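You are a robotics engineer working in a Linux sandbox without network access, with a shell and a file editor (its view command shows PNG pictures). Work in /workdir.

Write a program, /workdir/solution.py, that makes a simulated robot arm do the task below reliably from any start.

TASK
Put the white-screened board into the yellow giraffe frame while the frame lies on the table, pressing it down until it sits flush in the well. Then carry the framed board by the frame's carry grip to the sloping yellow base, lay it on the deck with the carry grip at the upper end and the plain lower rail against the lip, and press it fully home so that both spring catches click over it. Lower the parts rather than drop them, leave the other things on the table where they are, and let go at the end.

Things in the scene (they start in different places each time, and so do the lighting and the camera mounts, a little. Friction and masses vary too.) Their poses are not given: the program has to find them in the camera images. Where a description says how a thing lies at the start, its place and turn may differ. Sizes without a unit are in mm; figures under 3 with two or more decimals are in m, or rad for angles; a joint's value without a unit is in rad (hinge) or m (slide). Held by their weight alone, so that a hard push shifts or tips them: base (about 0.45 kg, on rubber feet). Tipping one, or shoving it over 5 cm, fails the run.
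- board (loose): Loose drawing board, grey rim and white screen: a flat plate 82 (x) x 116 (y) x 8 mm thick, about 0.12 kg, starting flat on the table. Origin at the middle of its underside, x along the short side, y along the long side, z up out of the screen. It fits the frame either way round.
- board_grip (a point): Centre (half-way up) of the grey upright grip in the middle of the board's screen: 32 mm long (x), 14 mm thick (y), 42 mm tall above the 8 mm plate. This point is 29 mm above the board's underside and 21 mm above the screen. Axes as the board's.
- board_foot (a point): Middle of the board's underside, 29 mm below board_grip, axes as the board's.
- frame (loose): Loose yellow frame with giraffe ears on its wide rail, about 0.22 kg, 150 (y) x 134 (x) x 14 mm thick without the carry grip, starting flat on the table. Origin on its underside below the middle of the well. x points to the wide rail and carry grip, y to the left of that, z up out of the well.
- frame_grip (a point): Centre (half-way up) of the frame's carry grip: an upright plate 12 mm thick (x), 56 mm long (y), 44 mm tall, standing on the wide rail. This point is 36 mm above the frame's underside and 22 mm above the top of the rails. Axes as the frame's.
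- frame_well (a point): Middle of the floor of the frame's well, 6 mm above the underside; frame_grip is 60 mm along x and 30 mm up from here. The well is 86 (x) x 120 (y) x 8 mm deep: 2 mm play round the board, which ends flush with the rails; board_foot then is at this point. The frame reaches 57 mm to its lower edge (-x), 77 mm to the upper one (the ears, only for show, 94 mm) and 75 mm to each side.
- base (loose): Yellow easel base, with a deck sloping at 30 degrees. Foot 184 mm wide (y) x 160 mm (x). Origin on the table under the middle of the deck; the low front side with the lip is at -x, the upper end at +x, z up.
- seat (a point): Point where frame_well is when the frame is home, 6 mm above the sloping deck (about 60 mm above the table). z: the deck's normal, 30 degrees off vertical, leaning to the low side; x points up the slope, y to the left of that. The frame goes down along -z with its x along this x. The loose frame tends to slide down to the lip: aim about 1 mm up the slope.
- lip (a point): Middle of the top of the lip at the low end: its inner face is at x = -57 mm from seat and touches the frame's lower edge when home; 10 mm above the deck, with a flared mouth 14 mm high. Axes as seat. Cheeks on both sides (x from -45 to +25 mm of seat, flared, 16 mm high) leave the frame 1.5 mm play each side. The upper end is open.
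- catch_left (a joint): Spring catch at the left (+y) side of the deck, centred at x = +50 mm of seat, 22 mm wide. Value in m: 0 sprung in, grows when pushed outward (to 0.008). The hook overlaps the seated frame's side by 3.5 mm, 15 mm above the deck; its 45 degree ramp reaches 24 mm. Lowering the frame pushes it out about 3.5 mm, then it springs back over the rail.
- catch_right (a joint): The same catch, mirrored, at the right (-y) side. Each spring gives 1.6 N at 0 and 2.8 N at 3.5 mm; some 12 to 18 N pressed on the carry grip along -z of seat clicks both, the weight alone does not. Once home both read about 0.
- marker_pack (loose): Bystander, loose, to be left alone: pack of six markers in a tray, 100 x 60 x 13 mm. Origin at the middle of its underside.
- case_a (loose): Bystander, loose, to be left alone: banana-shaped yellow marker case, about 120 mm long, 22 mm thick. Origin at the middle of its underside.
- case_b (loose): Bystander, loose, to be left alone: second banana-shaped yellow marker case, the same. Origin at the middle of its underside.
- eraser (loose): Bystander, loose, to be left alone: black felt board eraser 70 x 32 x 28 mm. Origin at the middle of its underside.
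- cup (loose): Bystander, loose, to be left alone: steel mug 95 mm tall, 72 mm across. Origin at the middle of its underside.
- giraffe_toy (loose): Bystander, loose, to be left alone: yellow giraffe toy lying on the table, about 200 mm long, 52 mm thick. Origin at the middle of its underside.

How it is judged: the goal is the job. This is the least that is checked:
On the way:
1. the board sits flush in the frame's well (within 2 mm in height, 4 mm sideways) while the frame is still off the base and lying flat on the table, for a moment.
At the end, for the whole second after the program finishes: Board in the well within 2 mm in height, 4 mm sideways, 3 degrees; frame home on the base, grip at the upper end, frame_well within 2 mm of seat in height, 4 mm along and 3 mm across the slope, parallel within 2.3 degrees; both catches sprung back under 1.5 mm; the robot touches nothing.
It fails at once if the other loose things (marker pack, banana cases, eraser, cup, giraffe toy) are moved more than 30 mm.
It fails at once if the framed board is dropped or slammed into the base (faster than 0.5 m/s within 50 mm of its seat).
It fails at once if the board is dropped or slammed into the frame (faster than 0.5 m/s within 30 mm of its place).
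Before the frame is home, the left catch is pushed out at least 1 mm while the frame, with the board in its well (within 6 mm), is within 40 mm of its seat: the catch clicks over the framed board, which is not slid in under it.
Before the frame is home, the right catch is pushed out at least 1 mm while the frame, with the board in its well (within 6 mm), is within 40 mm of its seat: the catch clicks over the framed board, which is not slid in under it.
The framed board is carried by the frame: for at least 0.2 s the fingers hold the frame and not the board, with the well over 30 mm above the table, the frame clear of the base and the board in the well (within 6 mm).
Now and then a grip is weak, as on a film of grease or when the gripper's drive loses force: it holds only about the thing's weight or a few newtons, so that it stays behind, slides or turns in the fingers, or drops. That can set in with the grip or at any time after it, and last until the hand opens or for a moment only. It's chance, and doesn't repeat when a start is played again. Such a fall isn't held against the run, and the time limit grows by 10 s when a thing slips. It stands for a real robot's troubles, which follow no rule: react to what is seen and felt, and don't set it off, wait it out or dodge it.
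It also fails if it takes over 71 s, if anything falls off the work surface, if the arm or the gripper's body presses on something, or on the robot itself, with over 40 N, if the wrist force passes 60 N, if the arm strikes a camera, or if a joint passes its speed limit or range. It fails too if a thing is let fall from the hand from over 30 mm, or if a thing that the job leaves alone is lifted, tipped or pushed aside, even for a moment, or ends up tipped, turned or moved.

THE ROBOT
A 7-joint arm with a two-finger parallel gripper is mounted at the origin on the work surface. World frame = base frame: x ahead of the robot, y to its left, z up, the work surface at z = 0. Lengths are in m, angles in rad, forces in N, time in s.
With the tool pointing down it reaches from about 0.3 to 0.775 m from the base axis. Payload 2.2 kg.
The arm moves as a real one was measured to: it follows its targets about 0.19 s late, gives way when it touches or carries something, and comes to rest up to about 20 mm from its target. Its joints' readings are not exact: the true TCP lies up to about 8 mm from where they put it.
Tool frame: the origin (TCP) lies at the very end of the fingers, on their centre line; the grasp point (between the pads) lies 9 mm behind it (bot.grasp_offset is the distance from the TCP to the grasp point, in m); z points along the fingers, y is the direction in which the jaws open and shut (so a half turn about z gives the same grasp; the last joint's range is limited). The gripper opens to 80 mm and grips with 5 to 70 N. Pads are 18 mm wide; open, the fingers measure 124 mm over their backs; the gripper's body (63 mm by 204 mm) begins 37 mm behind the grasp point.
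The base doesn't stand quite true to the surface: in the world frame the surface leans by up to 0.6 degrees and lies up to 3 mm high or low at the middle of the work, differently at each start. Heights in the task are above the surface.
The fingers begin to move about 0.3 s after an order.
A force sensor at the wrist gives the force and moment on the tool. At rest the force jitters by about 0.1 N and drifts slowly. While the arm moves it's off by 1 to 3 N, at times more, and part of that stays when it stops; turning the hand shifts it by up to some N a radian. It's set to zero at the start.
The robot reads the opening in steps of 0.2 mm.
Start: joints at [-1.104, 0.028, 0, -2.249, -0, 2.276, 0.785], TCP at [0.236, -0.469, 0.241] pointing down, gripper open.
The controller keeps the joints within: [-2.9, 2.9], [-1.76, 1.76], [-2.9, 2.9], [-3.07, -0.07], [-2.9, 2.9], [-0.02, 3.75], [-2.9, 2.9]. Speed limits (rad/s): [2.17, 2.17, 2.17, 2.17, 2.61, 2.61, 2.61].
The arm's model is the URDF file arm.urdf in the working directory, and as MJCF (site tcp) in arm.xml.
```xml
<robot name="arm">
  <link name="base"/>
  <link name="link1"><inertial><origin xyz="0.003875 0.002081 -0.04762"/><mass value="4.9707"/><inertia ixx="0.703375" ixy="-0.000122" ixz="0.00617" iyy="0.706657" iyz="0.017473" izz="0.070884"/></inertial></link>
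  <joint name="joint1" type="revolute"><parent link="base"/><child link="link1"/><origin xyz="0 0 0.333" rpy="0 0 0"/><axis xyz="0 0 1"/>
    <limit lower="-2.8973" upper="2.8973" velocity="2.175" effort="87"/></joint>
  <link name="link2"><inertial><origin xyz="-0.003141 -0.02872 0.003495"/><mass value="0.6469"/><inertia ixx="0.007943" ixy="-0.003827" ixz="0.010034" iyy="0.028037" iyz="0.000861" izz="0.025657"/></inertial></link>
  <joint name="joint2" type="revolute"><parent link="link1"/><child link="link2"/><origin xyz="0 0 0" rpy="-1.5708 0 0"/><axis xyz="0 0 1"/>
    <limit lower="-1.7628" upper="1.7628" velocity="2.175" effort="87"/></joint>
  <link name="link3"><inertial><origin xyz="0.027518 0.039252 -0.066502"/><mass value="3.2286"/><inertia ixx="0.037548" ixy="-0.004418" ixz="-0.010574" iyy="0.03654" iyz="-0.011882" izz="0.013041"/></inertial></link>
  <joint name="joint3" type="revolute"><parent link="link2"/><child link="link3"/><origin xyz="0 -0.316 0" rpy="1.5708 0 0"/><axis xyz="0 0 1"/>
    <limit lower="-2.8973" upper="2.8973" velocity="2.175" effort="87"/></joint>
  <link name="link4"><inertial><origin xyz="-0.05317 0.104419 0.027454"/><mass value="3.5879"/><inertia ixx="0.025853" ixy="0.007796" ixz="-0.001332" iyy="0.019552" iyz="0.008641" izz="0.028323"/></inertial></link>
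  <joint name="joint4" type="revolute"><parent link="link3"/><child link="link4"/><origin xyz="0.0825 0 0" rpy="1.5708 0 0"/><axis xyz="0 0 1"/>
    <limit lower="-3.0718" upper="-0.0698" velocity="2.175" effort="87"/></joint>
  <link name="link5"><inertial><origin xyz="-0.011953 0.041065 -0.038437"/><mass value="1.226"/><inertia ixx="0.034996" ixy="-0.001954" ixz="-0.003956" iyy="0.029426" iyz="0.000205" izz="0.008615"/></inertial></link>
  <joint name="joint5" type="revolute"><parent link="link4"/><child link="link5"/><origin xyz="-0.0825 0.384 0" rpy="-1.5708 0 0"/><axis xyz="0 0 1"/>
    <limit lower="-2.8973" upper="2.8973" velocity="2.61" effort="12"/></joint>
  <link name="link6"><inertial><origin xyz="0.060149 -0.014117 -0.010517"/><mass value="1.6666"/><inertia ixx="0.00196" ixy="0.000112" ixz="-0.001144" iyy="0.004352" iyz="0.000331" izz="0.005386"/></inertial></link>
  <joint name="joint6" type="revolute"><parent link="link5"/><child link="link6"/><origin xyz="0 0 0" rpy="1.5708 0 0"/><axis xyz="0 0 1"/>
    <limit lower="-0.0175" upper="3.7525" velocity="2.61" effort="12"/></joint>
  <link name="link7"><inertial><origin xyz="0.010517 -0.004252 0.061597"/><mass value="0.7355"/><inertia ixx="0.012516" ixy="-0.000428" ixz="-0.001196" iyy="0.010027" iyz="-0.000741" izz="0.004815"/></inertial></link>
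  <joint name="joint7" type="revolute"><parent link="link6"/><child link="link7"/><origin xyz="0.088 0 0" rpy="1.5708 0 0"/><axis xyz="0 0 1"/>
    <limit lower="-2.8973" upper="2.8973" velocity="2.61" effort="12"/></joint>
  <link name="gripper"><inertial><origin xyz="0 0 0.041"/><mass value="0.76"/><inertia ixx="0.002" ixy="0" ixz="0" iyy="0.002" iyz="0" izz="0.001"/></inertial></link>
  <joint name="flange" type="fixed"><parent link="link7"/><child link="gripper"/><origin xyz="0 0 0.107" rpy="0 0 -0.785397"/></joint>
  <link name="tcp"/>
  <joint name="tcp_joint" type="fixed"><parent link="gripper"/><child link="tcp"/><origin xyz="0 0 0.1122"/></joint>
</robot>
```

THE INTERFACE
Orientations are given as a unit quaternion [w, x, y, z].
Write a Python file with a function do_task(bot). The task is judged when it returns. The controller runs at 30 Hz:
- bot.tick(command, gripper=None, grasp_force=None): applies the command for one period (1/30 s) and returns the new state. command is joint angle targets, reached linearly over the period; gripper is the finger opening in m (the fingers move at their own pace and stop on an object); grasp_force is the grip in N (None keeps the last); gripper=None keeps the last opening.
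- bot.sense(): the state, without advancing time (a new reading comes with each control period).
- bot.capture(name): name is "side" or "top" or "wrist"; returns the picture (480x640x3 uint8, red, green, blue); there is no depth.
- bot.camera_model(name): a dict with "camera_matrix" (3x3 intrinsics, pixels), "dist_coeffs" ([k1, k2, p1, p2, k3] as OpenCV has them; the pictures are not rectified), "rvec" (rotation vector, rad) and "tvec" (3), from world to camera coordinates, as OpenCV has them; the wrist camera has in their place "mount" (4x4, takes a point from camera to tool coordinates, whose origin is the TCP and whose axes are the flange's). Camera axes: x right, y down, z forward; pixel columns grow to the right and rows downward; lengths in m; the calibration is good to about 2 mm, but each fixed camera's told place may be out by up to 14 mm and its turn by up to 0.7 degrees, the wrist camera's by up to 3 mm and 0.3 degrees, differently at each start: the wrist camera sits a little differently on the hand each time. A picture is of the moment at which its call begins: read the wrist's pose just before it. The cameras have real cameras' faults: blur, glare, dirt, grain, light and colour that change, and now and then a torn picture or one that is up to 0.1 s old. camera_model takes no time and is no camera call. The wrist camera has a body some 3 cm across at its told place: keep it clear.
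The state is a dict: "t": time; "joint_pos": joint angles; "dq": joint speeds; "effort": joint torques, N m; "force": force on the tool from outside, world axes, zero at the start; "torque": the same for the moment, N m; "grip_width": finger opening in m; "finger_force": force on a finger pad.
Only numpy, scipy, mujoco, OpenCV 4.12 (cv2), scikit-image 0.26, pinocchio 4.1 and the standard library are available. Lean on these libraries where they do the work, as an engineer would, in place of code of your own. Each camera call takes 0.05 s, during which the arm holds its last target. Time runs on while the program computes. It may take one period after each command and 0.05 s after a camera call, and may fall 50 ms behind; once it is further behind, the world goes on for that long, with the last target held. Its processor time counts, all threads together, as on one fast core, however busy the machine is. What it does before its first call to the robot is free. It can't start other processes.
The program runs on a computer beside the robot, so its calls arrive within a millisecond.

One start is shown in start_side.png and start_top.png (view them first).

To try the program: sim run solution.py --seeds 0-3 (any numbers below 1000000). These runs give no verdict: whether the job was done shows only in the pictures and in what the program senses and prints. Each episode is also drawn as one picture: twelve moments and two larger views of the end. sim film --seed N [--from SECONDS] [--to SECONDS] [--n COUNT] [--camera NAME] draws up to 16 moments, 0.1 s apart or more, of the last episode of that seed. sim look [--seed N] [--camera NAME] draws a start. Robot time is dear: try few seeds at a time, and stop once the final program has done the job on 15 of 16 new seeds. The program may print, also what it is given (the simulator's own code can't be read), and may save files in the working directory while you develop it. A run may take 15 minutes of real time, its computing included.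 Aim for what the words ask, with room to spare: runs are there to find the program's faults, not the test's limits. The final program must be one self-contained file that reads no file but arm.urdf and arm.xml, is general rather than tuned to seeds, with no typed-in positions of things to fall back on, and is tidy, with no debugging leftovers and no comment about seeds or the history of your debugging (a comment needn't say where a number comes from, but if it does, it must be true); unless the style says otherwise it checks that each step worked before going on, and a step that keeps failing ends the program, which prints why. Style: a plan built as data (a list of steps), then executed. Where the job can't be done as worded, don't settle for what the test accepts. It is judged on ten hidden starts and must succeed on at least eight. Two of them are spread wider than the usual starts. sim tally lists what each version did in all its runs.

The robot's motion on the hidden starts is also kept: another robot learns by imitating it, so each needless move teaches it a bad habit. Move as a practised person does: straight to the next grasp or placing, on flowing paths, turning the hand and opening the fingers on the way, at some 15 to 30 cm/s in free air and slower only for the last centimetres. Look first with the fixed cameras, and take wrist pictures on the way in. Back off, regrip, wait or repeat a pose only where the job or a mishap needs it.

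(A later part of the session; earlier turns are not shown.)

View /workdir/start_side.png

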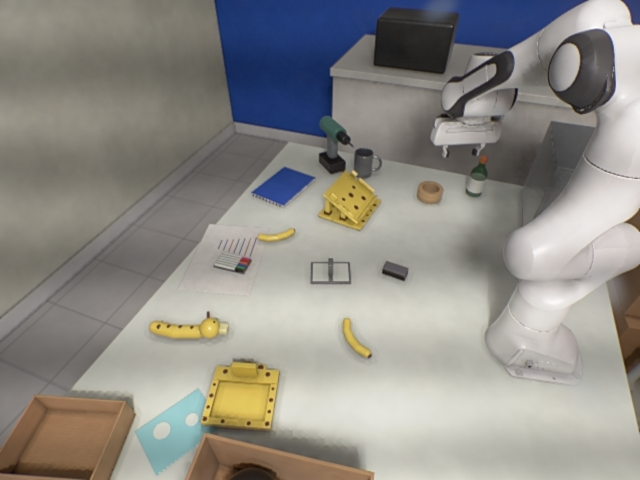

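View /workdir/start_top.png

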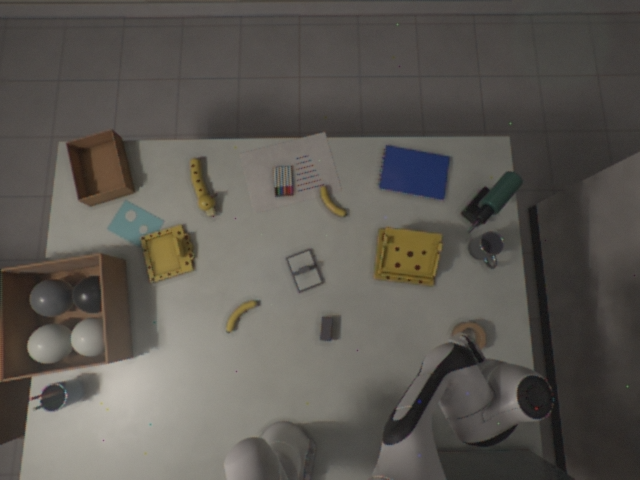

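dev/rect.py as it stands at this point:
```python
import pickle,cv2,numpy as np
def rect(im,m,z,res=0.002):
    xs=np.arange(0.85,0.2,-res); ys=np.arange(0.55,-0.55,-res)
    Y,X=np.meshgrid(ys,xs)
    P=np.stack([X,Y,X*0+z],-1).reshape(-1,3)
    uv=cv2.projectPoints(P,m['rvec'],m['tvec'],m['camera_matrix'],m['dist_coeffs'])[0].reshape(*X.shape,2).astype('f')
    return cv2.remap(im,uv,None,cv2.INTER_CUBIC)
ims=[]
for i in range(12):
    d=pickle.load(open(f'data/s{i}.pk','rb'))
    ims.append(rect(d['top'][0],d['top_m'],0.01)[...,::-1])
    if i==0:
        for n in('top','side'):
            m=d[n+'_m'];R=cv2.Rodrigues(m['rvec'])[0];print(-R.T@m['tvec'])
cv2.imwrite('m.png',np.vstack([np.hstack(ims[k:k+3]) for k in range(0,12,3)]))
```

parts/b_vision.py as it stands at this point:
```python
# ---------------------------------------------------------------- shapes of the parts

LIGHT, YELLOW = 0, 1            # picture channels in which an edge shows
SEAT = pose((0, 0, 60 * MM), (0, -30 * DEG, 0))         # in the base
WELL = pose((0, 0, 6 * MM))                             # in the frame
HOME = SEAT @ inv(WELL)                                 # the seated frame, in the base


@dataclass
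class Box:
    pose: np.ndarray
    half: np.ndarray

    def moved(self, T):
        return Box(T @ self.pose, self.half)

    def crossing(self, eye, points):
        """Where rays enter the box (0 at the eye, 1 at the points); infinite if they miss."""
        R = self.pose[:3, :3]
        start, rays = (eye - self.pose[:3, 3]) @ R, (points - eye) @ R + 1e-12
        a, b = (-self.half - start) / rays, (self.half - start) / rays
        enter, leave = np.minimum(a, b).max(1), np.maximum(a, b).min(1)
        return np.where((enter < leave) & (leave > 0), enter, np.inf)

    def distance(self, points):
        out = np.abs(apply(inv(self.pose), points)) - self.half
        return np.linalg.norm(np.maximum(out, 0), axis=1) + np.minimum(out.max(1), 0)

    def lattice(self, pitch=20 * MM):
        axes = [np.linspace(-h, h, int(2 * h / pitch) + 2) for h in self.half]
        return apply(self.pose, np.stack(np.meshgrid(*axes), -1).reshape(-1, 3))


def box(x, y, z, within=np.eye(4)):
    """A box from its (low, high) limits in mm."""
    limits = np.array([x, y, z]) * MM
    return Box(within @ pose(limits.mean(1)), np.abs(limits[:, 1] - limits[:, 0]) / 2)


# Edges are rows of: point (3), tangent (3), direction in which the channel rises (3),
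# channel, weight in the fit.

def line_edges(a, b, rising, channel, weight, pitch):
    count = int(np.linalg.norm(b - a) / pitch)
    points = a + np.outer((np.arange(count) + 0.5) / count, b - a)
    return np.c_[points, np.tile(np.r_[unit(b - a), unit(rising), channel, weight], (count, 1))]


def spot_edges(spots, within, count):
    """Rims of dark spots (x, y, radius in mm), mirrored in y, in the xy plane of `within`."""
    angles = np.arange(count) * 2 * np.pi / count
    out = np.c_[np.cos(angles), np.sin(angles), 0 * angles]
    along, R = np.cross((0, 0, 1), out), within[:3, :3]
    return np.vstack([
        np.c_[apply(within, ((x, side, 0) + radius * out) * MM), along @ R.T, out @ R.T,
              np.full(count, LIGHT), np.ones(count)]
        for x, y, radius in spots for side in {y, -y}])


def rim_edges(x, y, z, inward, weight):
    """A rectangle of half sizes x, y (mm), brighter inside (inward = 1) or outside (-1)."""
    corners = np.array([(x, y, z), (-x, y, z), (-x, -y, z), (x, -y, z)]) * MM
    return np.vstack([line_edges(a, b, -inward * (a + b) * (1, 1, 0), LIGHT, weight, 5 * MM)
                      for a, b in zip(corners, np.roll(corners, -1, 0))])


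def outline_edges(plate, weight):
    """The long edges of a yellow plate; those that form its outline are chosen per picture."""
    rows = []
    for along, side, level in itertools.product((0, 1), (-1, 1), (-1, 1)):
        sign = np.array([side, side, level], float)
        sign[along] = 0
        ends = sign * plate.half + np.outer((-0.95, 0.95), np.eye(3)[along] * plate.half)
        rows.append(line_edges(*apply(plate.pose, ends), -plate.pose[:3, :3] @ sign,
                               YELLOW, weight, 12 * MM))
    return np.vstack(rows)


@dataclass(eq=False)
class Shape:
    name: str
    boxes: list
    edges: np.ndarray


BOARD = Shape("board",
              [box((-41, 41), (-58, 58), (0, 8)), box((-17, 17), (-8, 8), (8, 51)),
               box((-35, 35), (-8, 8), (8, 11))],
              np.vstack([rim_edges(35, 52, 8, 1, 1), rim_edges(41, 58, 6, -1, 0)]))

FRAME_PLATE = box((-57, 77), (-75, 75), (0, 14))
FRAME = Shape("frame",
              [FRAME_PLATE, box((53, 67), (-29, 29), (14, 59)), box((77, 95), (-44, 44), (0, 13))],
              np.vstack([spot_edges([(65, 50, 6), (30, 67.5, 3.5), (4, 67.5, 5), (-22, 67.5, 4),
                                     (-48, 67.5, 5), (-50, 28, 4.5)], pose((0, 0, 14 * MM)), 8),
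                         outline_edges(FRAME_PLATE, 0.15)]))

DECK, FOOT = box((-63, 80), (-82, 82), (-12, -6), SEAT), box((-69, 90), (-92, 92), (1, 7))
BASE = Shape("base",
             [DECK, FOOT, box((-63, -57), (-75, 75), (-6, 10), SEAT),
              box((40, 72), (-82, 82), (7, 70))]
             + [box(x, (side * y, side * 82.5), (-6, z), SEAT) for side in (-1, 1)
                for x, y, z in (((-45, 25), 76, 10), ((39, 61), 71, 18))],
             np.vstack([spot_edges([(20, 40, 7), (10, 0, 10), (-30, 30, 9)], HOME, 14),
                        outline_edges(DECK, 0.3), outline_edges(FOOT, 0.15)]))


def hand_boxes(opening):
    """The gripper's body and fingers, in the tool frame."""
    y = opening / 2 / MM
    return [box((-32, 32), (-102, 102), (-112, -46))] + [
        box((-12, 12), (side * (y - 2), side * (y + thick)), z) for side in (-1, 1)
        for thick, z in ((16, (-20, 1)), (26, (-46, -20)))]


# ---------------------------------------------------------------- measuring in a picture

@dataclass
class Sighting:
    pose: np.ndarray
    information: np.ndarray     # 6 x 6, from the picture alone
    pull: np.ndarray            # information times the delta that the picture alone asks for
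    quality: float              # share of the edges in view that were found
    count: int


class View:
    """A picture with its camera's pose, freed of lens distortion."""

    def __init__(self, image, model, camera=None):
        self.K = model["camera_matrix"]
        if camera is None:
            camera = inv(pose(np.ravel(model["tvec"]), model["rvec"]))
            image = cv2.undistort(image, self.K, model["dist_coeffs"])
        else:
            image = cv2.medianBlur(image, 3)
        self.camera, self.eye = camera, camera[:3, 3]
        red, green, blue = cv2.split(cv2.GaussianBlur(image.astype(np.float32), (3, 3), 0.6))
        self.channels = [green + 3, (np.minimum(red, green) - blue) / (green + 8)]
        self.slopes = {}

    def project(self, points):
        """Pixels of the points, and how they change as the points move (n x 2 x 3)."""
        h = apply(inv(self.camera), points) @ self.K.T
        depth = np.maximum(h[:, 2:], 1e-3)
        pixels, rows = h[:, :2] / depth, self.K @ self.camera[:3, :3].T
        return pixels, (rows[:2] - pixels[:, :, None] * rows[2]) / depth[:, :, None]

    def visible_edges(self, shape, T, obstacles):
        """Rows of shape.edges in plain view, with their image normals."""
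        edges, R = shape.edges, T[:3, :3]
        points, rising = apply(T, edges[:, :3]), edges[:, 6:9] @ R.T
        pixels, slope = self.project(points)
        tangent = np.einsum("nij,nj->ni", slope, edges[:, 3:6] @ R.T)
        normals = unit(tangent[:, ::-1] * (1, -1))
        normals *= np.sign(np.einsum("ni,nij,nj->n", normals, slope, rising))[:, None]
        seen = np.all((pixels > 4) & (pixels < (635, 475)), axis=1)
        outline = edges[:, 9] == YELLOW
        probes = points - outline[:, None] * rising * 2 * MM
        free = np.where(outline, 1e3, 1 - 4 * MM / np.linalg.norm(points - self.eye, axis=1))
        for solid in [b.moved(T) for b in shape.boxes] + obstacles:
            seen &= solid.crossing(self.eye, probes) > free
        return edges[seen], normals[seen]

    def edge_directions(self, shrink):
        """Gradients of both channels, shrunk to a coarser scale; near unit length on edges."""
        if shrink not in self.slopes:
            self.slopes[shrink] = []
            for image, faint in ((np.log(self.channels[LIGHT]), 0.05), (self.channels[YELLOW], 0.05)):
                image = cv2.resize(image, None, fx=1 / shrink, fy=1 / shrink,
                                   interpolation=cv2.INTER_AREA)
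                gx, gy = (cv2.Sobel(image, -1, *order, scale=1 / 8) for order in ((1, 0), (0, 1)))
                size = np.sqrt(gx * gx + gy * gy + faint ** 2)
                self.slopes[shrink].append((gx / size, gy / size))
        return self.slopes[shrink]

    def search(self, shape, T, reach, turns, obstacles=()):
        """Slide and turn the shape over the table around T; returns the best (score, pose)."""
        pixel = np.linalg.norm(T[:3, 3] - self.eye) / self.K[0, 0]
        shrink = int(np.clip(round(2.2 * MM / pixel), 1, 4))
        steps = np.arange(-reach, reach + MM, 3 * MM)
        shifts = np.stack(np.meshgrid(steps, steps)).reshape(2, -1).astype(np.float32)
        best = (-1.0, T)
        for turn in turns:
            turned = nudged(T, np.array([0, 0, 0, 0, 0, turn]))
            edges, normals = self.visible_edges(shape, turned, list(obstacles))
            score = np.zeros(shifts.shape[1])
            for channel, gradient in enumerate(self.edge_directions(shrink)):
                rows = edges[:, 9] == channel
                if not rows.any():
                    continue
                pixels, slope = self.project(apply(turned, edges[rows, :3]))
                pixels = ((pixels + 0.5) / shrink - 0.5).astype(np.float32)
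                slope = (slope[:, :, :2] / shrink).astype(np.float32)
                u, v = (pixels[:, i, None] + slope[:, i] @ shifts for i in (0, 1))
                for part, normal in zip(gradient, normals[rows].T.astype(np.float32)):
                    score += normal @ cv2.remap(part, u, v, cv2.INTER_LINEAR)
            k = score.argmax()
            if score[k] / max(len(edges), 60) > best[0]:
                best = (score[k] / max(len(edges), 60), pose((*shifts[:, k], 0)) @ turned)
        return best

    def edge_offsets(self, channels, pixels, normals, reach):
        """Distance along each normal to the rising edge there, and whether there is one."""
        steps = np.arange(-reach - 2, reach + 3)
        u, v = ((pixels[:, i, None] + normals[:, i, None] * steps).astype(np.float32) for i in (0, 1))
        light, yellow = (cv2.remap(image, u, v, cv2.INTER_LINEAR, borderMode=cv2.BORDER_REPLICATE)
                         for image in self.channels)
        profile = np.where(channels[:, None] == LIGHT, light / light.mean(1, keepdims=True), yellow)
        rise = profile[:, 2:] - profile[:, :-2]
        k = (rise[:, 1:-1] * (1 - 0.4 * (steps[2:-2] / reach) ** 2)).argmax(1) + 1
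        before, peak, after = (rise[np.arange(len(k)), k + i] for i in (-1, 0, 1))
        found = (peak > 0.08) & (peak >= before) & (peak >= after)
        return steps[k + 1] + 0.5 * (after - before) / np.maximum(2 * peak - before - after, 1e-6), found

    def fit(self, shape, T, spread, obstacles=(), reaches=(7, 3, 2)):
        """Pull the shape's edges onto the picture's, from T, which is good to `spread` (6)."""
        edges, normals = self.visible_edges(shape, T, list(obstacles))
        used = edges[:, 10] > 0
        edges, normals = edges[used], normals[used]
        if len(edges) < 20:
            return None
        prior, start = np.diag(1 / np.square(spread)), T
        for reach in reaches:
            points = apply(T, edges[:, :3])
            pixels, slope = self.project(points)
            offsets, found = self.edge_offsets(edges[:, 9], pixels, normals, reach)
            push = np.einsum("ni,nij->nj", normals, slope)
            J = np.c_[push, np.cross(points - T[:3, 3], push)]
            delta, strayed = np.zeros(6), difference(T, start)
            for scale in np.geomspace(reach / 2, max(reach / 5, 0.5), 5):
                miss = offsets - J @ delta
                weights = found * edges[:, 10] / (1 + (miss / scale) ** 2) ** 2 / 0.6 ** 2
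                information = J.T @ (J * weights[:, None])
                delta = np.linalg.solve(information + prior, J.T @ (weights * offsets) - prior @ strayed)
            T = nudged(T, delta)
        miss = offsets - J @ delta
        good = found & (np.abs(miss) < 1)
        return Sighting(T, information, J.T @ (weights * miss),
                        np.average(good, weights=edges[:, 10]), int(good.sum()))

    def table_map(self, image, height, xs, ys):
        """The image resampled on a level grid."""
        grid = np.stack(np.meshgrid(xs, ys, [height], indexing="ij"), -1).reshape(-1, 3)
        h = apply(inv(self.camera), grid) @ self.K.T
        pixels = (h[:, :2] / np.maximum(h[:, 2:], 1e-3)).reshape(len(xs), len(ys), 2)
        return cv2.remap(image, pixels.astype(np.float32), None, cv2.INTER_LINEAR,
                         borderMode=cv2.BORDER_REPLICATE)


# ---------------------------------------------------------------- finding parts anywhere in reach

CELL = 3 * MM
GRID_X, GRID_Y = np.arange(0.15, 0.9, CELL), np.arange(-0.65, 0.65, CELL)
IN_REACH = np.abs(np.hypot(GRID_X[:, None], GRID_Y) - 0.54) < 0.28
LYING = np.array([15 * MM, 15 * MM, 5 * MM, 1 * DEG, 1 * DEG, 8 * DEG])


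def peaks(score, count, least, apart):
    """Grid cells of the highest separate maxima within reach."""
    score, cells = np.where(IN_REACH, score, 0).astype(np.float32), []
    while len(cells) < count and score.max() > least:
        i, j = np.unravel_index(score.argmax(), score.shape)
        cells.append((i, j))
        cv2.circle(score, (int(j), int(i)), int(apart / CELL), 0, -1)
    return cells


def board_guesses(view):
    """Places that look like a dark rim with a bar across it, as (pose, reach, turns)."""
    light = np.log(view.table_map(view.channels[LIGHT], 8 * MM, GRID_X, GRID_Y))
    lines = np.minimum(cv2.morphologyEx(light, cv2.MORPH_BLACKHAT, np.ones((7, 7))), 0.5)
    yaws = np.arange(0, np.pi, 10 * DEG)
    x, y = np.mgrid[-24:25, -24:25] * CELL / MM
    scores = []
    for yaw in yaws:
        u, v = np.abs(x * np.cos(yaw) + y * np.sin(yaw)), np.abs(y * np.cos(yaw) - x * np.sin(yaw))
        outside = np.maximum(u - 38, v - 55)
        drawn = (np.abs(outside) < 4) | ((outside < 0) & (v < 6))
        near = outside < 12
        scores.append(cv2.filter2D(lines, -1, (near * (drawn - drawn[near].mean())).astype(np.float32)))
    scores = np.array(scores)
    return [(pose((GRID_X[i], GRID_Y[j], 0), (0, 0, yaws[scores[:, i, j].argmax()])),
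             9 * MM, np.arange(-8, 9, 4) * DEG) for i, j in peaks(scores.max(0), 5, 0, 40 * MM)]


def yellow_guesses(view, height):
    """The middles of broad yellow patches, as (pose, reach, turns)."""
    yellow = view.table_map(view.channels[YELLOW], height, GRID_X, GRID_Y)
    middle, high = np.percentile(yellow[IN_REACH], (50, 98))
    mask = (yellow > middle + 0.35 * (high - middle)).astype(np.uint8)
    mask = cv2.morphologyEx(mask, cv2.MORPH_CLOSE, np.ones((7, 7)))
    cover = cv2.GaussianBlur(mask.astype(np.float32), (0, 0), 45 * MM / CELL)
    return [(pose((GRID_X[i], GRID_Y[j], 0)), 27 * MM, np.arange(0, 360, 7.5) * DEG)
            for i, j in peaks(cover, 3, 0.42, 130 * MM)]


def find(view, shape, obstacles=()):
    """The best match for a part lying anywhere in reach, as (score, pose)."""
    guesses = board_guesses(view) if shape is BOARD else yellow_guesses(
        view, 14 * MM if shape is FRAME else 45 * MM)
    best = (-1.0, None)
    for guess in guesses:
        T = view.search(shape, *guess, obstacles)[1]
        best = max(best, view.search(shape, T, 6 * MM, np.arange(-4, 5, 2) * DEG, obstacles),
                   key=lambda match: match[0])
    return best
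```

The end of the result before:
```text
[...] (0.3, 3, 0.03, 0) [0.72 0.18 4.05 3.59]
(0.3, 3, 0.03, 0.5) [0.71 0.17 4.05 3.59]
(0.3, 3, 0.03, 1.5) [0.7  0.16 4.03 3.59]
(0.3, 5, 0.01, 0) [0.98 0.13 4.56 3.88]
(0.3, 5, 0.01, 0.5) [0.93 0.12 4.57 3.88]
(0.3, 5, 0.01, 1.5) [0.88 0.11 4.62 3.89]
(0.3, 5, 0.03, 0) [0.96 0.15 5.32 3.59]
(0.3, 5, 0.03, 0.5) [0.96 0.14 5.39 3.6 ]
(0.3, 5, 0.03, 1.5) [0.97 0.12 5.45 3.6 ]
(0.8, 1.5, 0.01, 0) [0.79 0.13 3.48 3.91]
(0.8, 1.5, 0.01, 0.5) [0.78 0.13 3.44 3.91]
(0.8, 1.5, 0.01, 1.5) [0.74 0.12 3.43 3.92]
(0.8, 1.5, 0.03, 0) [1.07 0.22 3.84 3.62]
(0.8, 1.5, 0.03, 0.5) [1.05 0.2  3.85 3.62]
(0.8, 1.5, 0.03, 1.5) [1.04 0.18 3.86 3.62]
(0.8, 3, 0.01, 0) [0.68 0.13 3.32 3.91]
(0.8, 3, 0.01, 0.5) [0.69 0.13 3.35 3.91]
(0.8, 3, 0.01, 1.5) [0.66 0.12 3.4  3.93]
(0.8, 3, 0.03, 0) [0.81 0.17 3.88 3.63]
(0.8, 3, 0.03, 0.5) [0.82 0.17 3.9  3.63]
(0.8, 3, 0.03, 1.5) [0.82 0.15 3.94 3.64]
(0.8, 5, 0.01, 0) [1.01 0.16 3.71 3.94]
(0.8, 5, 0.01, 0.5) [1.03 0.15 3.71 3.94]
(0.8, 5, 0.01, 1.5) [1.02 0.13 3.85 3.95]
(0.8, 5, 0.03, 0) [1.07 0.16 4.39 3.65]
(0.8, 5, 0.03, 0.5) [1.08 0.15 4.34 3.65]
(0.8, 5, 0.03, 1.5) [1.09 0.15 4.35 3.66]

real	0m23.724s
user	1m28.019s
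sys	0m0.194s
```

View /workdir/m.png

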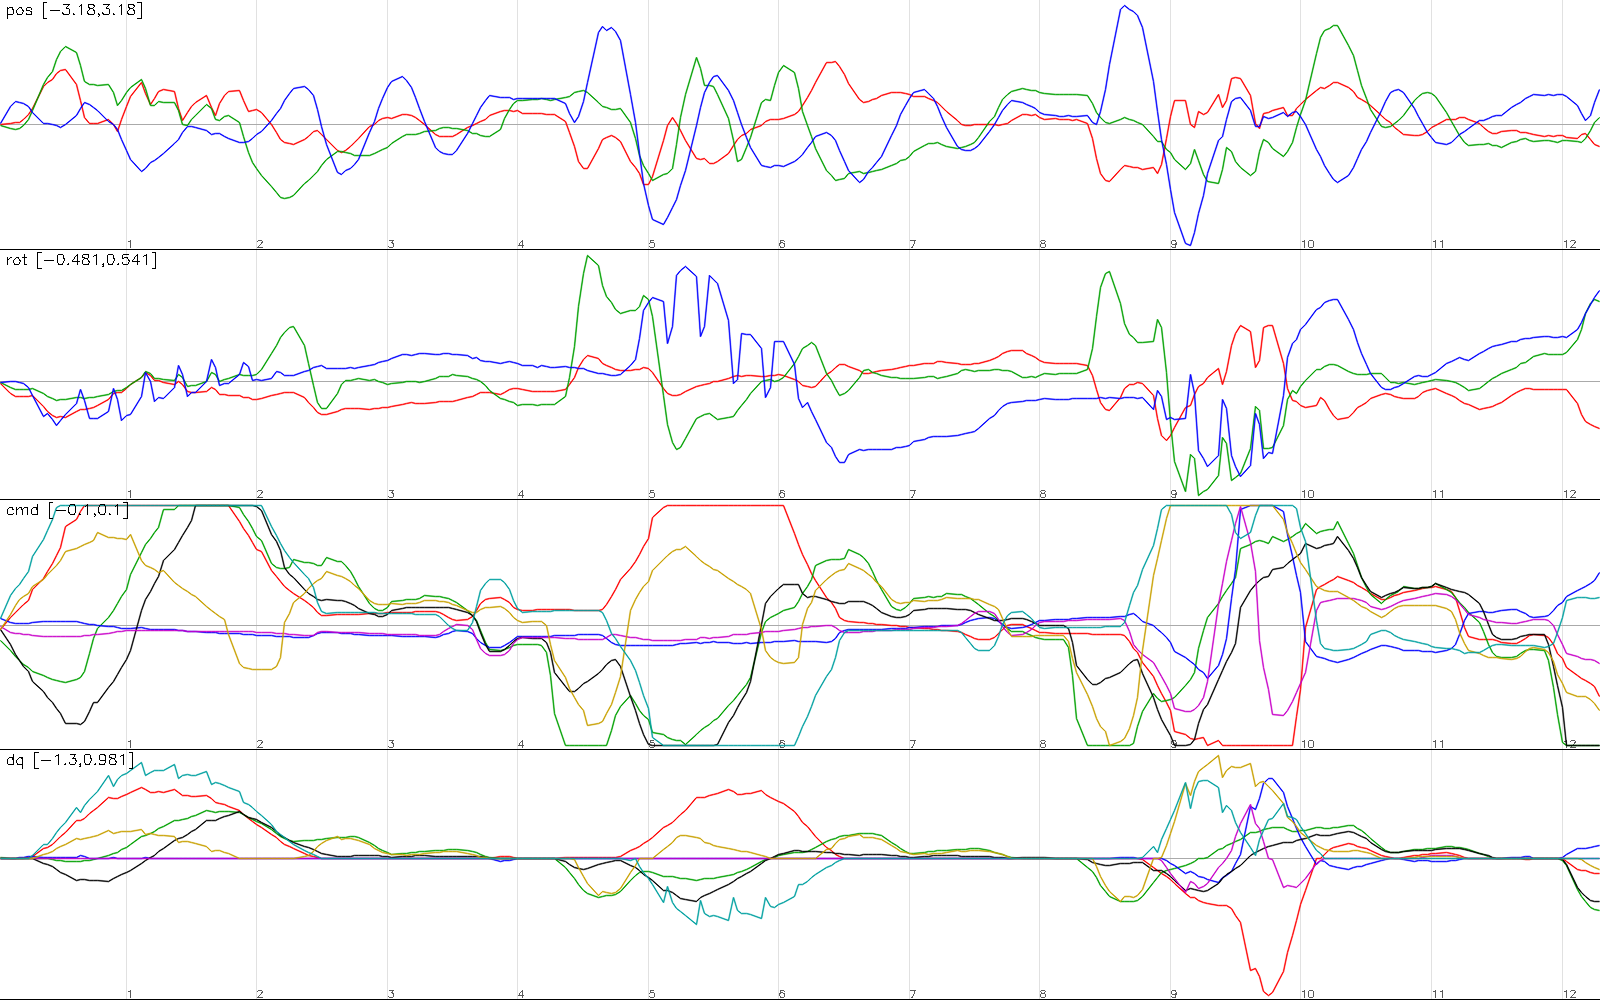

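```bash
cd /workdir; sed -i 's/GAIN, LEARN, CREEP, NUDGE = .*/GAIN, LEARN, CREEP, NUDGE = 0.3, 2.7, 0.01, 1.5/' parts/c_arm.py
sed -i 's/for thick, z in ((16, (-20, 1)), (26, (-46, -20)))/for thick, z in ((16, (-20, 1)), (22, (-46, -20)))/' parts/b_vision.py
cat > parts/d_world.py <<'E'
# ---------------------------------------------------------------- what is known about the scene

PARTS = (BOARD, FRAME, BASE)


def spread(shift, turn):
    """Six standard deviations from mm and degrees (single values or triples)."""
    return np.r_[np.broadcast_to(shift, 3) * MM, np.broadcast_to(turn, 3) * DEG]


class World:
    """Kalman filter over joint offsets, camera mount, picture age and the three parts' poses.

    A part in the hand is kept in the tool frame, the others in the world frame.
    """
    OFFSETS, MOUNT, AGE = slice(0, 7), slice(7, 13), 13
    SLOT = {part: slice(14 + 6 * k, 20 + 6 * k) for k, part in enumerate(PARTS)}
    OFFSET_SPREAD = np.array([6, 15, 6, 15, 8, 12, 8]) * 1e-3

    def __init__(self, kinematics, wrist_model):
        self.kin, self.model = kinematics, wrist_model
        self.offsets, self.mount, self.age = np.zeros(7), np.array(wrist_model["mount"]), 0.0
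        self.poses, self.held = {}, set()
        self.seen = dict.fromkeys(PARTS, -np.inf)       # time of the last good sighting
        self.missed = dict.fromkeys(PARTS, 0)           # pictures in a row that should have had one
        self.cov = np.diag(np.r_[self.OFFSET_SPREAD, spread(1.7, 0.2), np.zeros(19)] ** 2)
        self.last_q = None

    def tool(self, q):
        return self.kin.forward(q + self.offsets)[0]

    def where(self, part, q):
        return self.tool(q) @ self.poses[part] if part in self.held else self.poses[part]

    def _forget(self, slot, deviations):
        self.cov[slot, :] = self.cov[:, slot] = 0
        self.cov[slot, slot] = np.diag(np.square(deviations))

    def put(self, part, T, deviations):
        self.held.discard(part)
        self.poses[part], self.missed[part] = T, 0
        self._forget(self.SLOT[part], deviations)

    def put_roughly(self, found):
        """Poses from one fixed camera, whose error they share."""
        for part, T in found.items():
            self.put(part, T, spread((5, 5, 3), (0.5, 0.5, 2)))
            self.seen[part] = -np.inf
        for a, b in itertools.product(found, repeat=2):
            self.cov[self.SLOT[a], self.SLOT[b]] += np.diag(spread((12, 12, 3), (0.3, 0.3, 0.4)) ** 2)

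    def take(self, part, q):
        self.put(part, inv(self.tool(q)) @ self.where(part, q), spread((1.5, 2.5, 1), 1))
        self.held.add(part)

    def drop(self, q, deviations):
        for part in list(self.held):
            self.put(part, self.where(part, q), deviations)

    def _predict(self, part, state):
        """The camera's pose, the part's, and how the sighting depends on the filter's state."""
        tool, J = self.kin.forward(state["joint_pos"] + self.offsets - self.age * state["dq"])
        camera, R = tool @ self.mount, tool[:3, :3]
        H = np.zeros((6, len(self.cov)))
        if part in self.held:
            T = tool @ self.poses[part]
            H[:, self.SLOT[part]] = carried(R, np.zeros(3))
        else:
            T = self.poses[part]
            H[:, self.SLOT[part]] = np.eye(6)
            H[:, self.OFFSETS] = -carried(np.eye(3), T[:3, 3] - tool[:3, 3]) @ J
            H[:, self.AGE] = -H[:, self.OFFSETS] @ state["dq"]
        H[:, self.MOUNT] = -carried(R, T[:3, 3] - camera[:3, 3])
        return tool, camera, T, H

    def obstacles(self, part, tool, state):
        return [b.moved(tool) for b in hand_boxes(state["grip_width"])] + [
            b.moved(tool @ T if other in self.held else T) for other, T in self.poses.items()
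            if other is not part and not (part is BOARD and other is not BASE)
            for b in other.boxes] + (
            [FRAME.boxes[1].moved(self.where(FRAME, state["joint_pos"]))] if part is BOARD else [])

    def observe(self, image, state):
        """Update everything from one wrist picture."""
        q = state["joint_pos"]
        moved = np.abs(q - (q if self.last_q is None else self.last_q))
        self.last_q, self.age = q, 0.0
        self._forget(slice(self.AGE, self.AGE + 1), [0.03])
        self.cov[self.OFFSETS, self.OFFSETS] += np.diag(moved * 2e-3 ** 2)
        view = View(image, self.model, np.eye(4))
        for part in sorted(PARTS, key=lambda p: (p not in self.held, -self.seen[p])):
            wander = spread(0.3, 0.2) if part in self.held else spread(0.05, 0.02)
            self.cov[self.SLOT[part], self.SLOT[part]] += np.diag(wander ** 2)
            self._sight(view, part, state)

    def _sight(self, view, part, state):
        tool, camera, T, H = self._predict(part, state)
        view.camera, view.eye = camera, camera[:3, 3]
        obstacles, distance = self.obstacles(part, tool, state), np.linalg.norm(T[:3, 3] - view.eye)
        if distance > 0.6 or view.visible_edges(part, T, obstacles)[0][:, 10].sum() < 22:
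            return
        doubt = np.sqrt(np.diag(H @ self.cov @ H.T))
        loose = doubt + spread(2, 1)
        sighting = view.fit(part, T, loose, obstacles) if doubt[:2].max() < 6 * MM else None
        if sighting is None or sighting.quality < 0.8:
            reach = np.clip(3 * doubt[:2].max(), 12 * MM, 42 * MM)
            guess = view.search(part, T, reach, np.array([-3, 0, 3]) * DEG, obstacles)[1]
            sighting = view.fit(part, guess, loose, obstacles, reaches=(12, 6, 3, 2))
        self.missed[part] += 1
        if sighting is None or sighting.quality < 0.8:
            return
        if not self._update(sighting, T, H, state, 40):
            if part not in self.held and self.missed[part] < 2:
                return
            self.cov[self.SLOT[part], self.SLOT[part]] += np.diag(spread(6, 4) ** 2)    # it has moved
            if not self._update(sighting, T, H, state, 40):
                return
        self.seen[part], self.missed[part] = state["t"], 0

    def _update(self, sighting, T, H, state, gate):
        blur = np.linalg.norm(H[:3, self.AGE]) * 0.004
        floor = np.diag((spread(0.25, 0.1) + np.r_[[blur] * 3, [blur * 3] * 3]) ** 2)
        noise = np.linalg.inv(sighting.information + np.eye(6))
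        innovation = difference(sighting.pose, T) + noise @ sighting.pull
        weight = np.linalg.inv(H @ self.cov @ H.T + noise + floor)
        if innovation @ weight @ innovation > gate:
            return False
        gain = self.cov @ H.T @ weight
        change = gain @ innovation
        self.cov = self.cov - gain @ H @ self.cov
        self.cov = (self.cov + self.cov.T) / 2
        self.offsets = self.offsets + change[self.OFFSETS]
        self.mount = nudged(self.mount, change[self.MOUNT])
        self.age += change[self.AGE]
        for part, slot in self.SLOT.items():
            self.poses[part] = nudged(self.poses[part], change[slot])
        return True


E
cat > parts/e_job.py <<'E'
# ---------------------------------------------------------------- choosing grasps and routes

class Mishap(Exception):
    """A step did not work."""


@dataclass
class Grasp:
    tool: np.ndarray            # the tool's pose in the part
    width: float                # of the grip between the pads
    penalty: float              # seconds that a plainer grasp is worth

    @property
    def opening(self):
        return self.width + 20 * MM


def grasp(x, y, z, yaw, lean, width, penalty):
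    """Pads centred at (x, y, z) mm in the part; the hand leans about the jaws' axis."""
    T = pose(np.array([x, y, z]) * MM, (0, 0, yaw * DEG)) @ pose(turn=(np.pi, 0, 0))
    return Grasp(T @ pose(turn=(0, lean * DEG, 0)) @ pose((0, 0, 9 * MM)), width * MM, penalty)


GRASPS = {
    BOARD: [grasp(0, 0, z, yaw, 0, 32 if yaw % 180 else 14, high + (1.5 if yaw % 180 else 0))
            for yaw in (0, 90, 180, 270) for z, high in ((32, 0), (41, 0.7))],
    FRAME: [grasp(60, y, z, yaw, lean, 12, high + abs(y) / 15 + abs(lean) / 12)
            for yaw in (90, 270) for y, lean in ((0, 0), (-14, 0), (14, 0), (0, -22), (0, 22))
            for z, high in ((40, 0), (48, 0.7))],
}
WRIST_CAMERA = box((57, 93), (-24, 12), (-110, -74))
HAND_BULK = np.vstack([hand_boxes(0)[0].lattice(16 * MM), WRIST_CAMERA.lattice()])
HAND_BULK = HAND_BULK[HAND_BULK[:, 2] > -80 * MM]
SIDE_LIMIT = 0.45               # tall clutter stands along the table's sides
OVER_CLUTTER = 58 * MM          # clears the loose things that lie among the parts


def clearance(points, boxes):
    return np.min([b.distance(points) for b in boxes], axis=0)


def solve_reach(kin, T):
    """Joint angles and place for a tool pose, or None if it is out of reach."""
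    bearing = np.arctan2(T[1, 3], T[0, 3])
    yaw = place_of(T, bearing + np.pi / 4)[5]
    q = kin.inverse(T, np.array([bearing, 0.3, 0, -2.1, 0, 2.4, bearing + np.pi / 4 - yaw]), 25)
    turns = np.round(q[6] / (2 * np.pi))
    q[6] -= 2 * np.pi * turns
    if (np.abs(difference(T, kin.forward(q)[0])).max() > MM
            or np.any(q < kin.LOW + 0.05) or np.any(q > kin.HIGH - 0.05)):
        return None
    return q, place_of(T, yaw + 2 * np.pi * turns)


def move_time(a, b):
    change = b - a
    return 0.25 + max(np.linalg.norm(change[:3]) / 0.22, np.linalg.norm(change[3:]) / 1.2, 0.4)


@dataclass
class Transfer:
    """One way of taking a part and putting it into its holder."""
    grasp: Grasp
    fit: np.ndarray             # the part's final pose in its holder
    start: np.ndarray           # places of the tool
    end: np.ndarray
    cost: float


HOLDER = {BOARD: FRAME, FRAME: BASE}
FITS = {BOARD: [WELL, WELL @ pose(turn=(0, 0, np.pi))], FRAME: [HOME]}


def transfers(kin, poses, part):
    """All feasible ways for one part, priced by time, room for the hand and the camera's view."""
    boxes = [b.moved(poses[other]) for other in PARTS for b in other.boxes]
    ways = []
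    for option, fit in itertools.product(GRASPS[part], FITS[part]):
        tools = poses[part] @ option.tool, poses[HOLDER[part]] @ fit @ option.tool
        reached = [solve_reach(kin, T) for T in tools]
        if not all(reached):
            continue
        start, end = (place for _, place in reached)
        cost = option.penalty + move_time(start, end)
        for T in tools:
            bulk = apply(T, HAND_BULK)
            cost += max(0, 9 * MM - clearance(bulk, boxes).min()) / MM * 0.7
            cost += max(0, np.abs(bulk[:, 1]).max() - SIDE_LIMIT) / MM * 0.1
        if part is FRAME and tools[1][:3, 0] @ (end - start)[:3] < 0:
            cost += 2.5         # the frame would hide the base from the camera
        ways.append(Transfer(option, fit, start, end, cost))
    if not ways:
        raise Mishap(f"no grasp of the {part.name} is within reach")
    return ways


def route(start, goal, leave, arrive, points, boxes):
    """Strokes of the lowest arch from one place to another that keeps `points` clear.

    The tool sets off along `leave` and comes in along `arrive`; `points` are in the tool frame.
    """
    best = (-np.inf, None)
    for rise, overlap in itertools.product(np.arange(0, 0.2, 0.015), (0.6, 0.35)):
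        height = min(start[2], goal[2]) + rise
        up = np.r_[leave, 0, 0, 0] * max(height - start[2], 0) / leave[2]
        down = np.r_[arrive, 0, 0, 0] * max((height - goal[2]) / -arrive[2], 25 * MM)
        t_up = 0.4 + np.linalg.norm(up) / 0.25 if up.any() else 1e-3
        t_over, t_down = move_time(start + up, goal - down), 0.75 + np.linalg.norm(down) / 0.2
        over_at = t_up * (1 - overlap)
        strokes = [(up, 0, t_up), (goal - down - start - up, over_at, t_over),
                   (down, over_at + max(t_over - t_down * overlap, 0.2), t_down)]
        path = Path(start, strokes)
        swept = np.array([apply(place_pose(p), points) for p in path.at(np.linspace(0, path.end, 22))])
        room = clearance(swept.reshape(-1, 3), boxes).reshape(swept.shape[:2])
        aside = [np.linalg.norm(swept[..., :2] - swept[k, :, :2], axis=2) for k in (0, -1)]
        needed = np.minimum(np.minimum(room[0] + 0.3 * aside[0], room[-1] + 0.3 * aside[1]), 15 * MM)
        floor = np.minimum(3 * np.minimum(*aside) - 12 * MM, OVER_CLUTTER)
        slack = min((room - needed).min() + 3 * MM, (swept[..., 2] - floor).min())
        if slack > 0:
            return strokes
        best = max(best, (slack - 0.02 * rise, strokes), key=lambda option: option[0])
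    return best[1]


# ---------------------------------------------------------------- the steps

class Job:
    def __init__(self, bot):
        self.bot, self.kin = bot, Kinematics()
        self.arm = Arm(bot, self.kin)
        self.world = World(self.kin, bot.camera_model("wrist"))
        self.way = None
        self.target = None          # function giving the wanted tool pose, followed while set
        self.gripped = None         # the part that must stay put in the fingers, and its pose there
        self.next_picture = 0.0
        self.rest_force = np.zeros(3)

    # -- moving and watching

    @property
    def q(self):
        return self.arm.state["joint_pos"]

    def where(self, part):
        return self.world.where(part, self.q)

    def misfit(self, part):
        """How the part lies relative to its final pose in its holder (6, holder's axes)."""
        T = inv(self.where(HOLDER[part])) @ self.where(part)
        return min((difference(inv(fit) @ T, np.eye(4)) for fit in FITS[part]),
                   key=lambda delta: abs(delta[5]))

    def nominal_place(self, T, near):
        """The place to command so that the true tool is at T."""
        reached = solve_reach(self.kin, place_pose(near))
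        q = self.kin.inverse(T, (reached[0] if reached else self.arm.q_path) + self.world.offsets)
        return place_of(self.kin.forward(q - self.world.offsets)[0], near[5])

    def steer(self):
        """Bend the path onto the latest estimate of the target."""
        path = self.arm.path
        change = self.nominal_place(self.target(), path.goal) - path.goal
        size = max(np.linalg.norm(change[:3]), 0.1 * np.linalg.norm(change[3:]))
        path.add(change, self.arm.time + 0.1, min(0.35 + size / 0.04, 1.0))

    def advance(self):
        """One control period, with a wrist picture when one is due."""
        due = self.arm.time >= self.next_picture
        self.arm.tick(lead=0.025 if due else 0.0)
        if due:
            state = self.arm.sense()
            self.world.observe(self.bot.capture("wrist"), state)
            self.next_picture = state["t"] + 0.19
            if self.target:
                self.steer()
        if self.gripped:
            self.check_grip()
        if np.linalg.norm(self.arm.force) > (14 if self.arm.learning else 38):
            raise Mishap("the hand ran into something")

    def run(self, seconds, until=lambda: False):
        deadline = self.arm.time + seconds
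        while self.arm.time < deadline:
            self.advance()
            if until():
                return True
        return False

    def check_grip(self):
        part, taken = self.gripped
        slip = difference(self.world.poses[part], taken)
        if self.arm.state["grip_width"] < self.way.grasp.width - 5 * MM:
            raise Mishap(f"the {part.name} fell out of the fingers")
        if self.arm.learning and (np.linalg.norm(slip[:3]) > 9 * MM or np.linalg.norm(slip[3:]) > 6 * DEG
                                  or self.world.missed[part] >= 3):
            raise Mishap(f"the {part.name} slipped in the fingers")

    def travel(self, target, near, arrive, watched, tolerance):
        """Arch over to the target pose; returns, still moving, once lined up with it."""
        arm, world = self.arm, self.world
        start, goal = arm.path.goal, self.nominal_place(target(), near)
        fingers = [b.lattice(12 * MM) for b in hand_boxes(arm.opening)[1:]]
        load = [apply(world.poses[part], part.boxes[0].lattice(25 * MM)) for part in world.held]
        to_nominal = self.kin.forward(self.q)[0] @ inv(world.tool(self.q))
        boxes = [b.moved(to_nominal @ T) for part, T in world.poses.items()
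                 if part not in world.held for b in part.boxes]
        leave = np.array([0, 0, 1.0]) if world.held else -place_pose(start)[:3, 2]
        strokes = route(start, goal, leave, arrive, np.vstack([HAND_BULK[::3]] + fingers + load), boxes)
        now = arm.sense()["t"] + 0.05
        for change, at, duration in strokes:
            arm.path.add(change, now + at, duration)
        self.target, arrival = target, arm.path.end

        def lined_up():
            off = difference(target(), world.tool(self.q))
            aside = off[:3] - arrive * (off[:3] @ arrive)
            return (arm.time > arrival - 0.5 and world.seen[watched] > now
                    and np.linalg.norm(aside) + 0.05 * np.linalg.norm(off[3:]) < tolerance)

        if not self.run(arrival - now + 2, lined_up):
            raise Mishap(f"could not line up with the {watched.name}")

    def glide(self, target, duration):
        """Go straight on to a nearby target pose."""
        path = self.arm.path
        self.target = target
        path.add(self.nominal_place(target(), path.goal) - path.goal, self.arm.time + 0.05, duration)

    # -- steps

    def locate(self):
        """Find the three parts with the fixed cameras."""
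        found = {}
        for camera in ("top", "side", "top"):
            view = View(self.bot.capture(camera), self.bot.camera_model(camera))
            matches = {part: find(view, part) for part in PARTS if part not in found}
            fresh = {part: T for part, (score, T) in matches.items() if score > 0.5}
            self.world.put_roughly(fresh)
            found.update(fresh)
            if len(found) == len(PARTS):
                return
        raise Mishap("could not find the " + " or ".join(p.name for p in PARTS if p not in found))

    def reach(self, part):
        """Choose a grasp, with the rest of the job in mind, and bring the open fingers around it."""
        world, here = self.world, self.arm.path.goal
        later = transfers(self.kin, world.poses, FRAME) if part is BOARD else []
        self.way = way = min(transfers(self.kin, world.poses, part), key=lambda w: (
            move_time(here, w.start) + w.cost
            + min((move_time(w.end, n.start) + n.cost for n in later), default=0)))
        self.arm.opening = way.grasp.opening

        def above(gap):
            return lambda: world.poses[part] @ way.grasp.tool @ pose((0, 0, -gap))

        self.travel(above(38 * MM), way.start, above(0)()[:3, 2], part, 4 * MM)
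        self.glide(above(0), 0.8)
        self.run(0.6)

    def grip(self, part, force):
        arm, width = self.arm, self.way.grasp.width
        arm.opening, arm.grip_force = 0.0, force
        self.run(0.3)
        self.target, arm.learning = None, False
        self.next_picture = np.inf
        closed = self.run(1.0, lambda: arm.state["finger_force"] > 0.7 * force)
        self.next_picture, arm.learning = 0.0, True
        if not closed or abs(arm.state["grip_width"] - width) > 4 * MM:
            raise Mishap(f"no firm grip on the {part.name}")
        for taken in {part, BOARD}:
            self.world.take(taken, self.q)
        self.advance()
        self.gripped = part, self.world.poses[part]

    def placed(self, part, x, z):
        """Target that puts the held part x, z off its final pose in its holder."""
        world = self.world
        return lambda: world.poses[HOLDER[part]] @ self.way.fit @ pose((x, 0, z)) @ inv(world.poses[part])

    def carry(self, part, mass, hover, uphill, tolerance):
        self.arm.push = np.array([0, 0, 9.8 * mass])
        arrive = -(self.world.poses[HOLDER[part]] @ self.way.fit)[:3, 2]
        self.travel(self.placed(part, uphill, hover), self.way.end, arrive, HOLDER[part], tolerance)

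    def press(self, part, uphill, seconds, force, side_force):
        """Lower the part into its holder and lean on it until it is home."""
        arm = self.arm
        axes = (self.world.poses[HOLDER[part]] @ self.way.fit)[:3, :3]
        normal, weight, free = axes[:, 2], arm.push, arm.force.copy()
        self.glide(self.placed(part, uphill, -0.5 * MM), seconds)
        lean, pressed, bottom = 0.0, 0.0, arm.path.end - 0.2
        while arm.time < bottom + 2.5 and pressed < 0.25:
            before = arm.time
            self.advance()
            dt, felt, lag = arm.time - before, (arm.force - free) @ normal, -arm.error[:3] @ normal
            if felt > 3 or arm.time > bottom:
                arm.learning = False
            if not arm.learning:
                wanted = force + 1 if arm.time > bottom or lag > 3 * MM else 0
                lean = np.clip(lean + dt * np.clip(5 * (wanted - felt), -40, 25), 0, force + 6)
            low = self.misfit(part)[2] < 5 * MM
            arm.push = weight - lean * normal - low * side_force * lean / force * axes[:, 0]
            pressed = pressed + dt if felt > 0.85 * force and low else 0.0
        self.target = None
        if pressed < 0.25:
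            raise Mishap(f"the {part.name} did not go home")

    def release(self):
        """Ease off and open the fingers."""
        arm = self.arm
        self.gripped, self.target, arm.opening = None, None, self.way.grasp.opening
        arm.path, push = Path(arm.path.at(arm.time)), arm.push
        arm.path.add(arm.place - arm.path.origin, arm.time, 0.3)
        for share in np.linspace(0.9, 0, 8):
            arm.push = share * push
            arm.tick()
        self.world.drop(self.q, spread(1.5, 0.7))
        self.run(1.0, lambda: arm.state["grip_width"] > self.way.grasp.width + 8 * MM)
        arm.learning = True

    def withdraw(self):
        path = self.arm.path
        path.add(np.r_[-0.08 * place_pose(path.goal)[:3, 2], 0, 0, 0], self.arm.time + 0.05, 0.9)
        self.run(1.0)

    def verify(self, part):
        off = self.misfit(part)
        print(self.arm.time, part.name, off / spread(1, 1))


E
cat > parts/f_plan.py <<'E'
PLAN = [
    (Job.locate, {}),
    (Job.reach, dict(part=BOARD)),
    (Job.grip, dict(part=BOARD, force=45)),
    (Job.carry, dict(part=BOARD, mass=0.12, hover=14 * MM, uphill=0, tolerance=1.2 * MM)),
    (Job.press, dict(part=BOARD, uphill=0, seconds=0.9, force=7, side_force=0)),
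    (Job.verify, dict(part=BOARD)),
    (Job.release, {}),
    (Job.reach, dict(part=FRAME)),
    (Job.verify, dict(part=BOARD)),
    (Job.grip, dict(part=FRAME, force=65)),
    (Job.carry, dict(part=FRAME, mass=0.34, hover=32 * MM, uphill=1.5 * MM, tolerance=2 * MM)),
    (Job.press, dict(part=FRAME, uphill=1.5 * MM, seconds=1.2, force=18, side_force=2)),
    (Job.verify, dict(part=FRAME)),
    (Job.release, {}),
    (Job.withdraw, {}),
    (Job.verify, dict(part=FRAME)),
    (Job.verify, dict(part=BOARD)),
]


def do_task(bot):
    job = Job(bot)
    for action, arguments in PLAN:
        print(round(job.arm.time,2), action.__name__)
        try:
            action(job, **arguments)
        except Mishap as e:
            print(e); return
E
cat > dev/build.sh <<'E'
cd /workdir; cat parts/[a-f]_*.py > solution.py; cat solution.py dev/rec.py > dev_run.py
E
cat > dev/rec.py <<'E'


_task = do_task
def do_task(bot):
    import pickle, time, hashlib, traceback
    L = dict(ticks=[], pics=[], ev=[], models={n: bot.camera_model(n) for n in ("top", "side", "wrist")})
    jobs = []
    init = Job.__init__
    def _init(s, b):
        jobs.append(s); init(s, b)
    Job.__init__ = _init
    obs = World.observe
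    def _obs(w, image, state):
        pre = dict(w.__dict__); pre = {k: (v.copy() if hasattr(v, 'copy') else v) for k, v in pre.items() if k not in ('kin', 'model')}
        t0 = time.process_time(); obs(w, image, state)
        nm = lambda d: {p.name: v for p, v in d.items()}
        for k in ('poses', 'seen', 'missed'): pre[k] = nm(pre[k])
        pre['held'] = [p.name for p in pre['held']]
        L['pics'][-1].update(state=state, pre=pre, poses=nm(w.poses), held=[p.name for p in w.held], seen=nm(w.seen), missed=nm(w.missed), off=w.offsets, mount=w.mount, age=w.age, cpu=time.process_time() - t0)
    World.observe = _obs
    class B:
        grasp_offset = bot.grasp_offset
        def sense(s): return bot.sense()
        def camera_model(s, n): return bot.camera_model(n)
        def capture(s, n):
            st = bot.sense(); im = bot.capture(n); L['pics'].append(dict(name=n, im=im, t=st['t'], state=st)); return im
        def tick(s, c, **k):
            st = bot.tick(c, **k); a = jobs[0].arm
            L['ticks'].append(dict(st, cmd=c, err=a.error, push=a.push, learn=a.learning, bias=a.bias.copy(), opening=a.opening)); return st
    try:
        _task(B())
    except Exception:
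        traceback.print_exc(); print(traceback.format_exc())
    tag = hashlib.md5(L['models']['top']['tvec'].tobytes()).hexdigest()[:5]
    print('log', tag)
    pickle.dump(L, open(f'/workdir/data/run_{tag}.pk', 'wb'))
E
sh dev/build.sh; cat > dev/t_plan.py <<'E'
import sys,pickle,time; sys.path.insert(0,'/workdir')
from solution import *
np.set_printoptions(precision=2,suppress=True,linewidth=170)
kin=Kinematics()
for i in range(12):
    d=pickle.load(open(f'data/s{i}.pk','rb'));v=View(d['top'][0],d['top_m']);P={p:find(v,p)[1] for p in PARTS}
    t=time.process_time();a=transfers(kin,P,BOARD);b=transfers(kin,P,FRAME);t=time.process_time()-t
    for ws in a,b:
        w=min(ws,key=lambda w:w.cost);print(i,len(ws),round(w.cost,1),w.grasp.penalty,w.start,solve_reach(kin,place_pose(w.end))[0],round(t,3))
E
OMP_NUM_THREADS=1 python dev/t_plan.py
```

```text
0 12 1.4 0 [ 0.5   0.08  0.02 -0.   -0.    1.47] [-0.38  0.4  -0.   -2.44 -0.    2.85 -1.89] 0.088
0 5 7.7 1.6333333333333333 [ 0.39 -0.14  0.04 -0.   -0.    0.72] [ 1.38  0.52 -0.71 -2.25 -0.34  3.03 -2.79] 0.088
1 10 1.2 0 [ 0.47 -0.23  0.02 -0.   -0.    0.17] [-0.14  0.67 -0.   -1.91 -0.    2.58  0.19] 0.091
1 14 1.2 0.0 [ 0.67 -0.06  0.03  0.   -0.    2.02] [ 0.54  0.68 -0.37 -1.89 -0.25  2.98  0.01] 0.091
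2 16 4.5 1.5 [ 0.5  -0.24  0.02 -0.    0.   -0.28] [ 0.6   0.73 -0.   -1.8  -0.    2.53  2.72] 0.098
2 18 2.2 0.0 [ 0.6   0.38  0.03 -0.    0.   -1.34] [ 0.05  0.43 -0.11 -2.35  0.04  3.3   2.42] 0.098
3 10 1.3 0 [ 0.58 -0.11  0.02  0.   -0.    2.09] [-0.51  0.87 -0.   -1.52 -0.    2.39 -1.82] 0.072
3 6 5.8 1.8333333333333333 [ 0.59 -0.29  0.03  0.19 -0.33 -2.62] [ 0.77  0.38 -0.25 -2.22 -1.06  2.56  0.77] 0.072
4 10 1.6 0 [ 0.49  0.26  0.02 -0.   -0.    1.01] [-0.01  0.65 -0.   -1.94 -0.    2.6  -0.14] 0.09
4 20 4.5 0.0 [ 0.58 -0.05  0.03 -0.    0.   -0.65] [-1.42  0.52  0.69 -2.33  0.01  3.17 -1.49] 0.09
5 16 1.9 0 [ 0.5   0.36  0.02  0.   -0.    2.23] [ 0.11  0.45 -0.   -2.34 -0.    2.79 -2.41] 0.1
5 18 3.0 0.0 [ 0.45  0.05  0.03  0.   -0.    1.74] [-1.21  0.53  0.67 -2.32  0.03  3.17  1.66] 0.1
6 16 2.1 0 [ 0.48 -0.21  0.02  0.   -0.    2.69] [ 0.25  0.72 -0.   -1.81 -0.    2.53 -0.41] 0.098
6 20 4.6 0.0 [ 0.62  0.1   0.03  0.   -0.    3.01] [-0.39  0.63  0.29 -1.99  0.12  3.09  1.88] 0.098
7 12 3.9 1.5 [ 0.51  0.21  0.02 -0.   -0.    1.43] [-0.47  0.59 -0.   -2.08 -0.    2.66  0.67] 0.094
7 20 1.5 0.0 [ 0.54 -0.21  0.03  0.   -0.    2.78] [ 0.35  0.3  -0.22 -2.62  0.28  3.43 -0.79] 0.094
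8 16 1.7 0 [ 0.47 -0.33  0.02 -0.   -0.    0.7 ] [-0.05  0.6  -0.   -2.05 -0.    2.65 -0.84] 0.084
8 12 8.7 1.8333333333333333 [ 0.59  0.03  0.03  0.   -0.38  3.14] [ 0.7   0.61 -0.34 -1.87 -0.73  2.48  0.56] 0.084
9 12 1.4 0 [ 0.46 -0.25  0.02 -0.    0.   -0.24] [-0.05  0.61 -0.   -2.04 -0.    2.64 -0.01] 0.079
9 18 1.6 0.0 [ 0.63  0.01  0.03  0.   -0.    2.32] [ 0.56  0.26 -0.17 -2.4  -1.47  2.94  1.14] 0.079
10 10 1.4 0 [ 0.54 -0.05  0.02 -0.   -0.    0.77] [-0.49  0.69 -0.   -1.87 -0.    2.56 -0.16] 0.084
10 20 2.8 0.0 [ 0.5  -0.33  0.03 -0.    0.   -1.12] [ 0.59  0.54 -0.26 -2.15 -0.03  3.18 -0.49] 0.084
11 12 2.8 0 [ 0.54  0.21  0.02  0.   -0.    2.72] [-0.59  0.69 -0.   -1.88 -0.    2.56 -0.49] 0.087
11 20 5.0 0.9333333333333333 [ 0.47 -0.38  0.03 -0.    0.   -0.88] [-0.58  0.39  0.32 -2.47 -0.18  3.34 -0.91] 0.087
```

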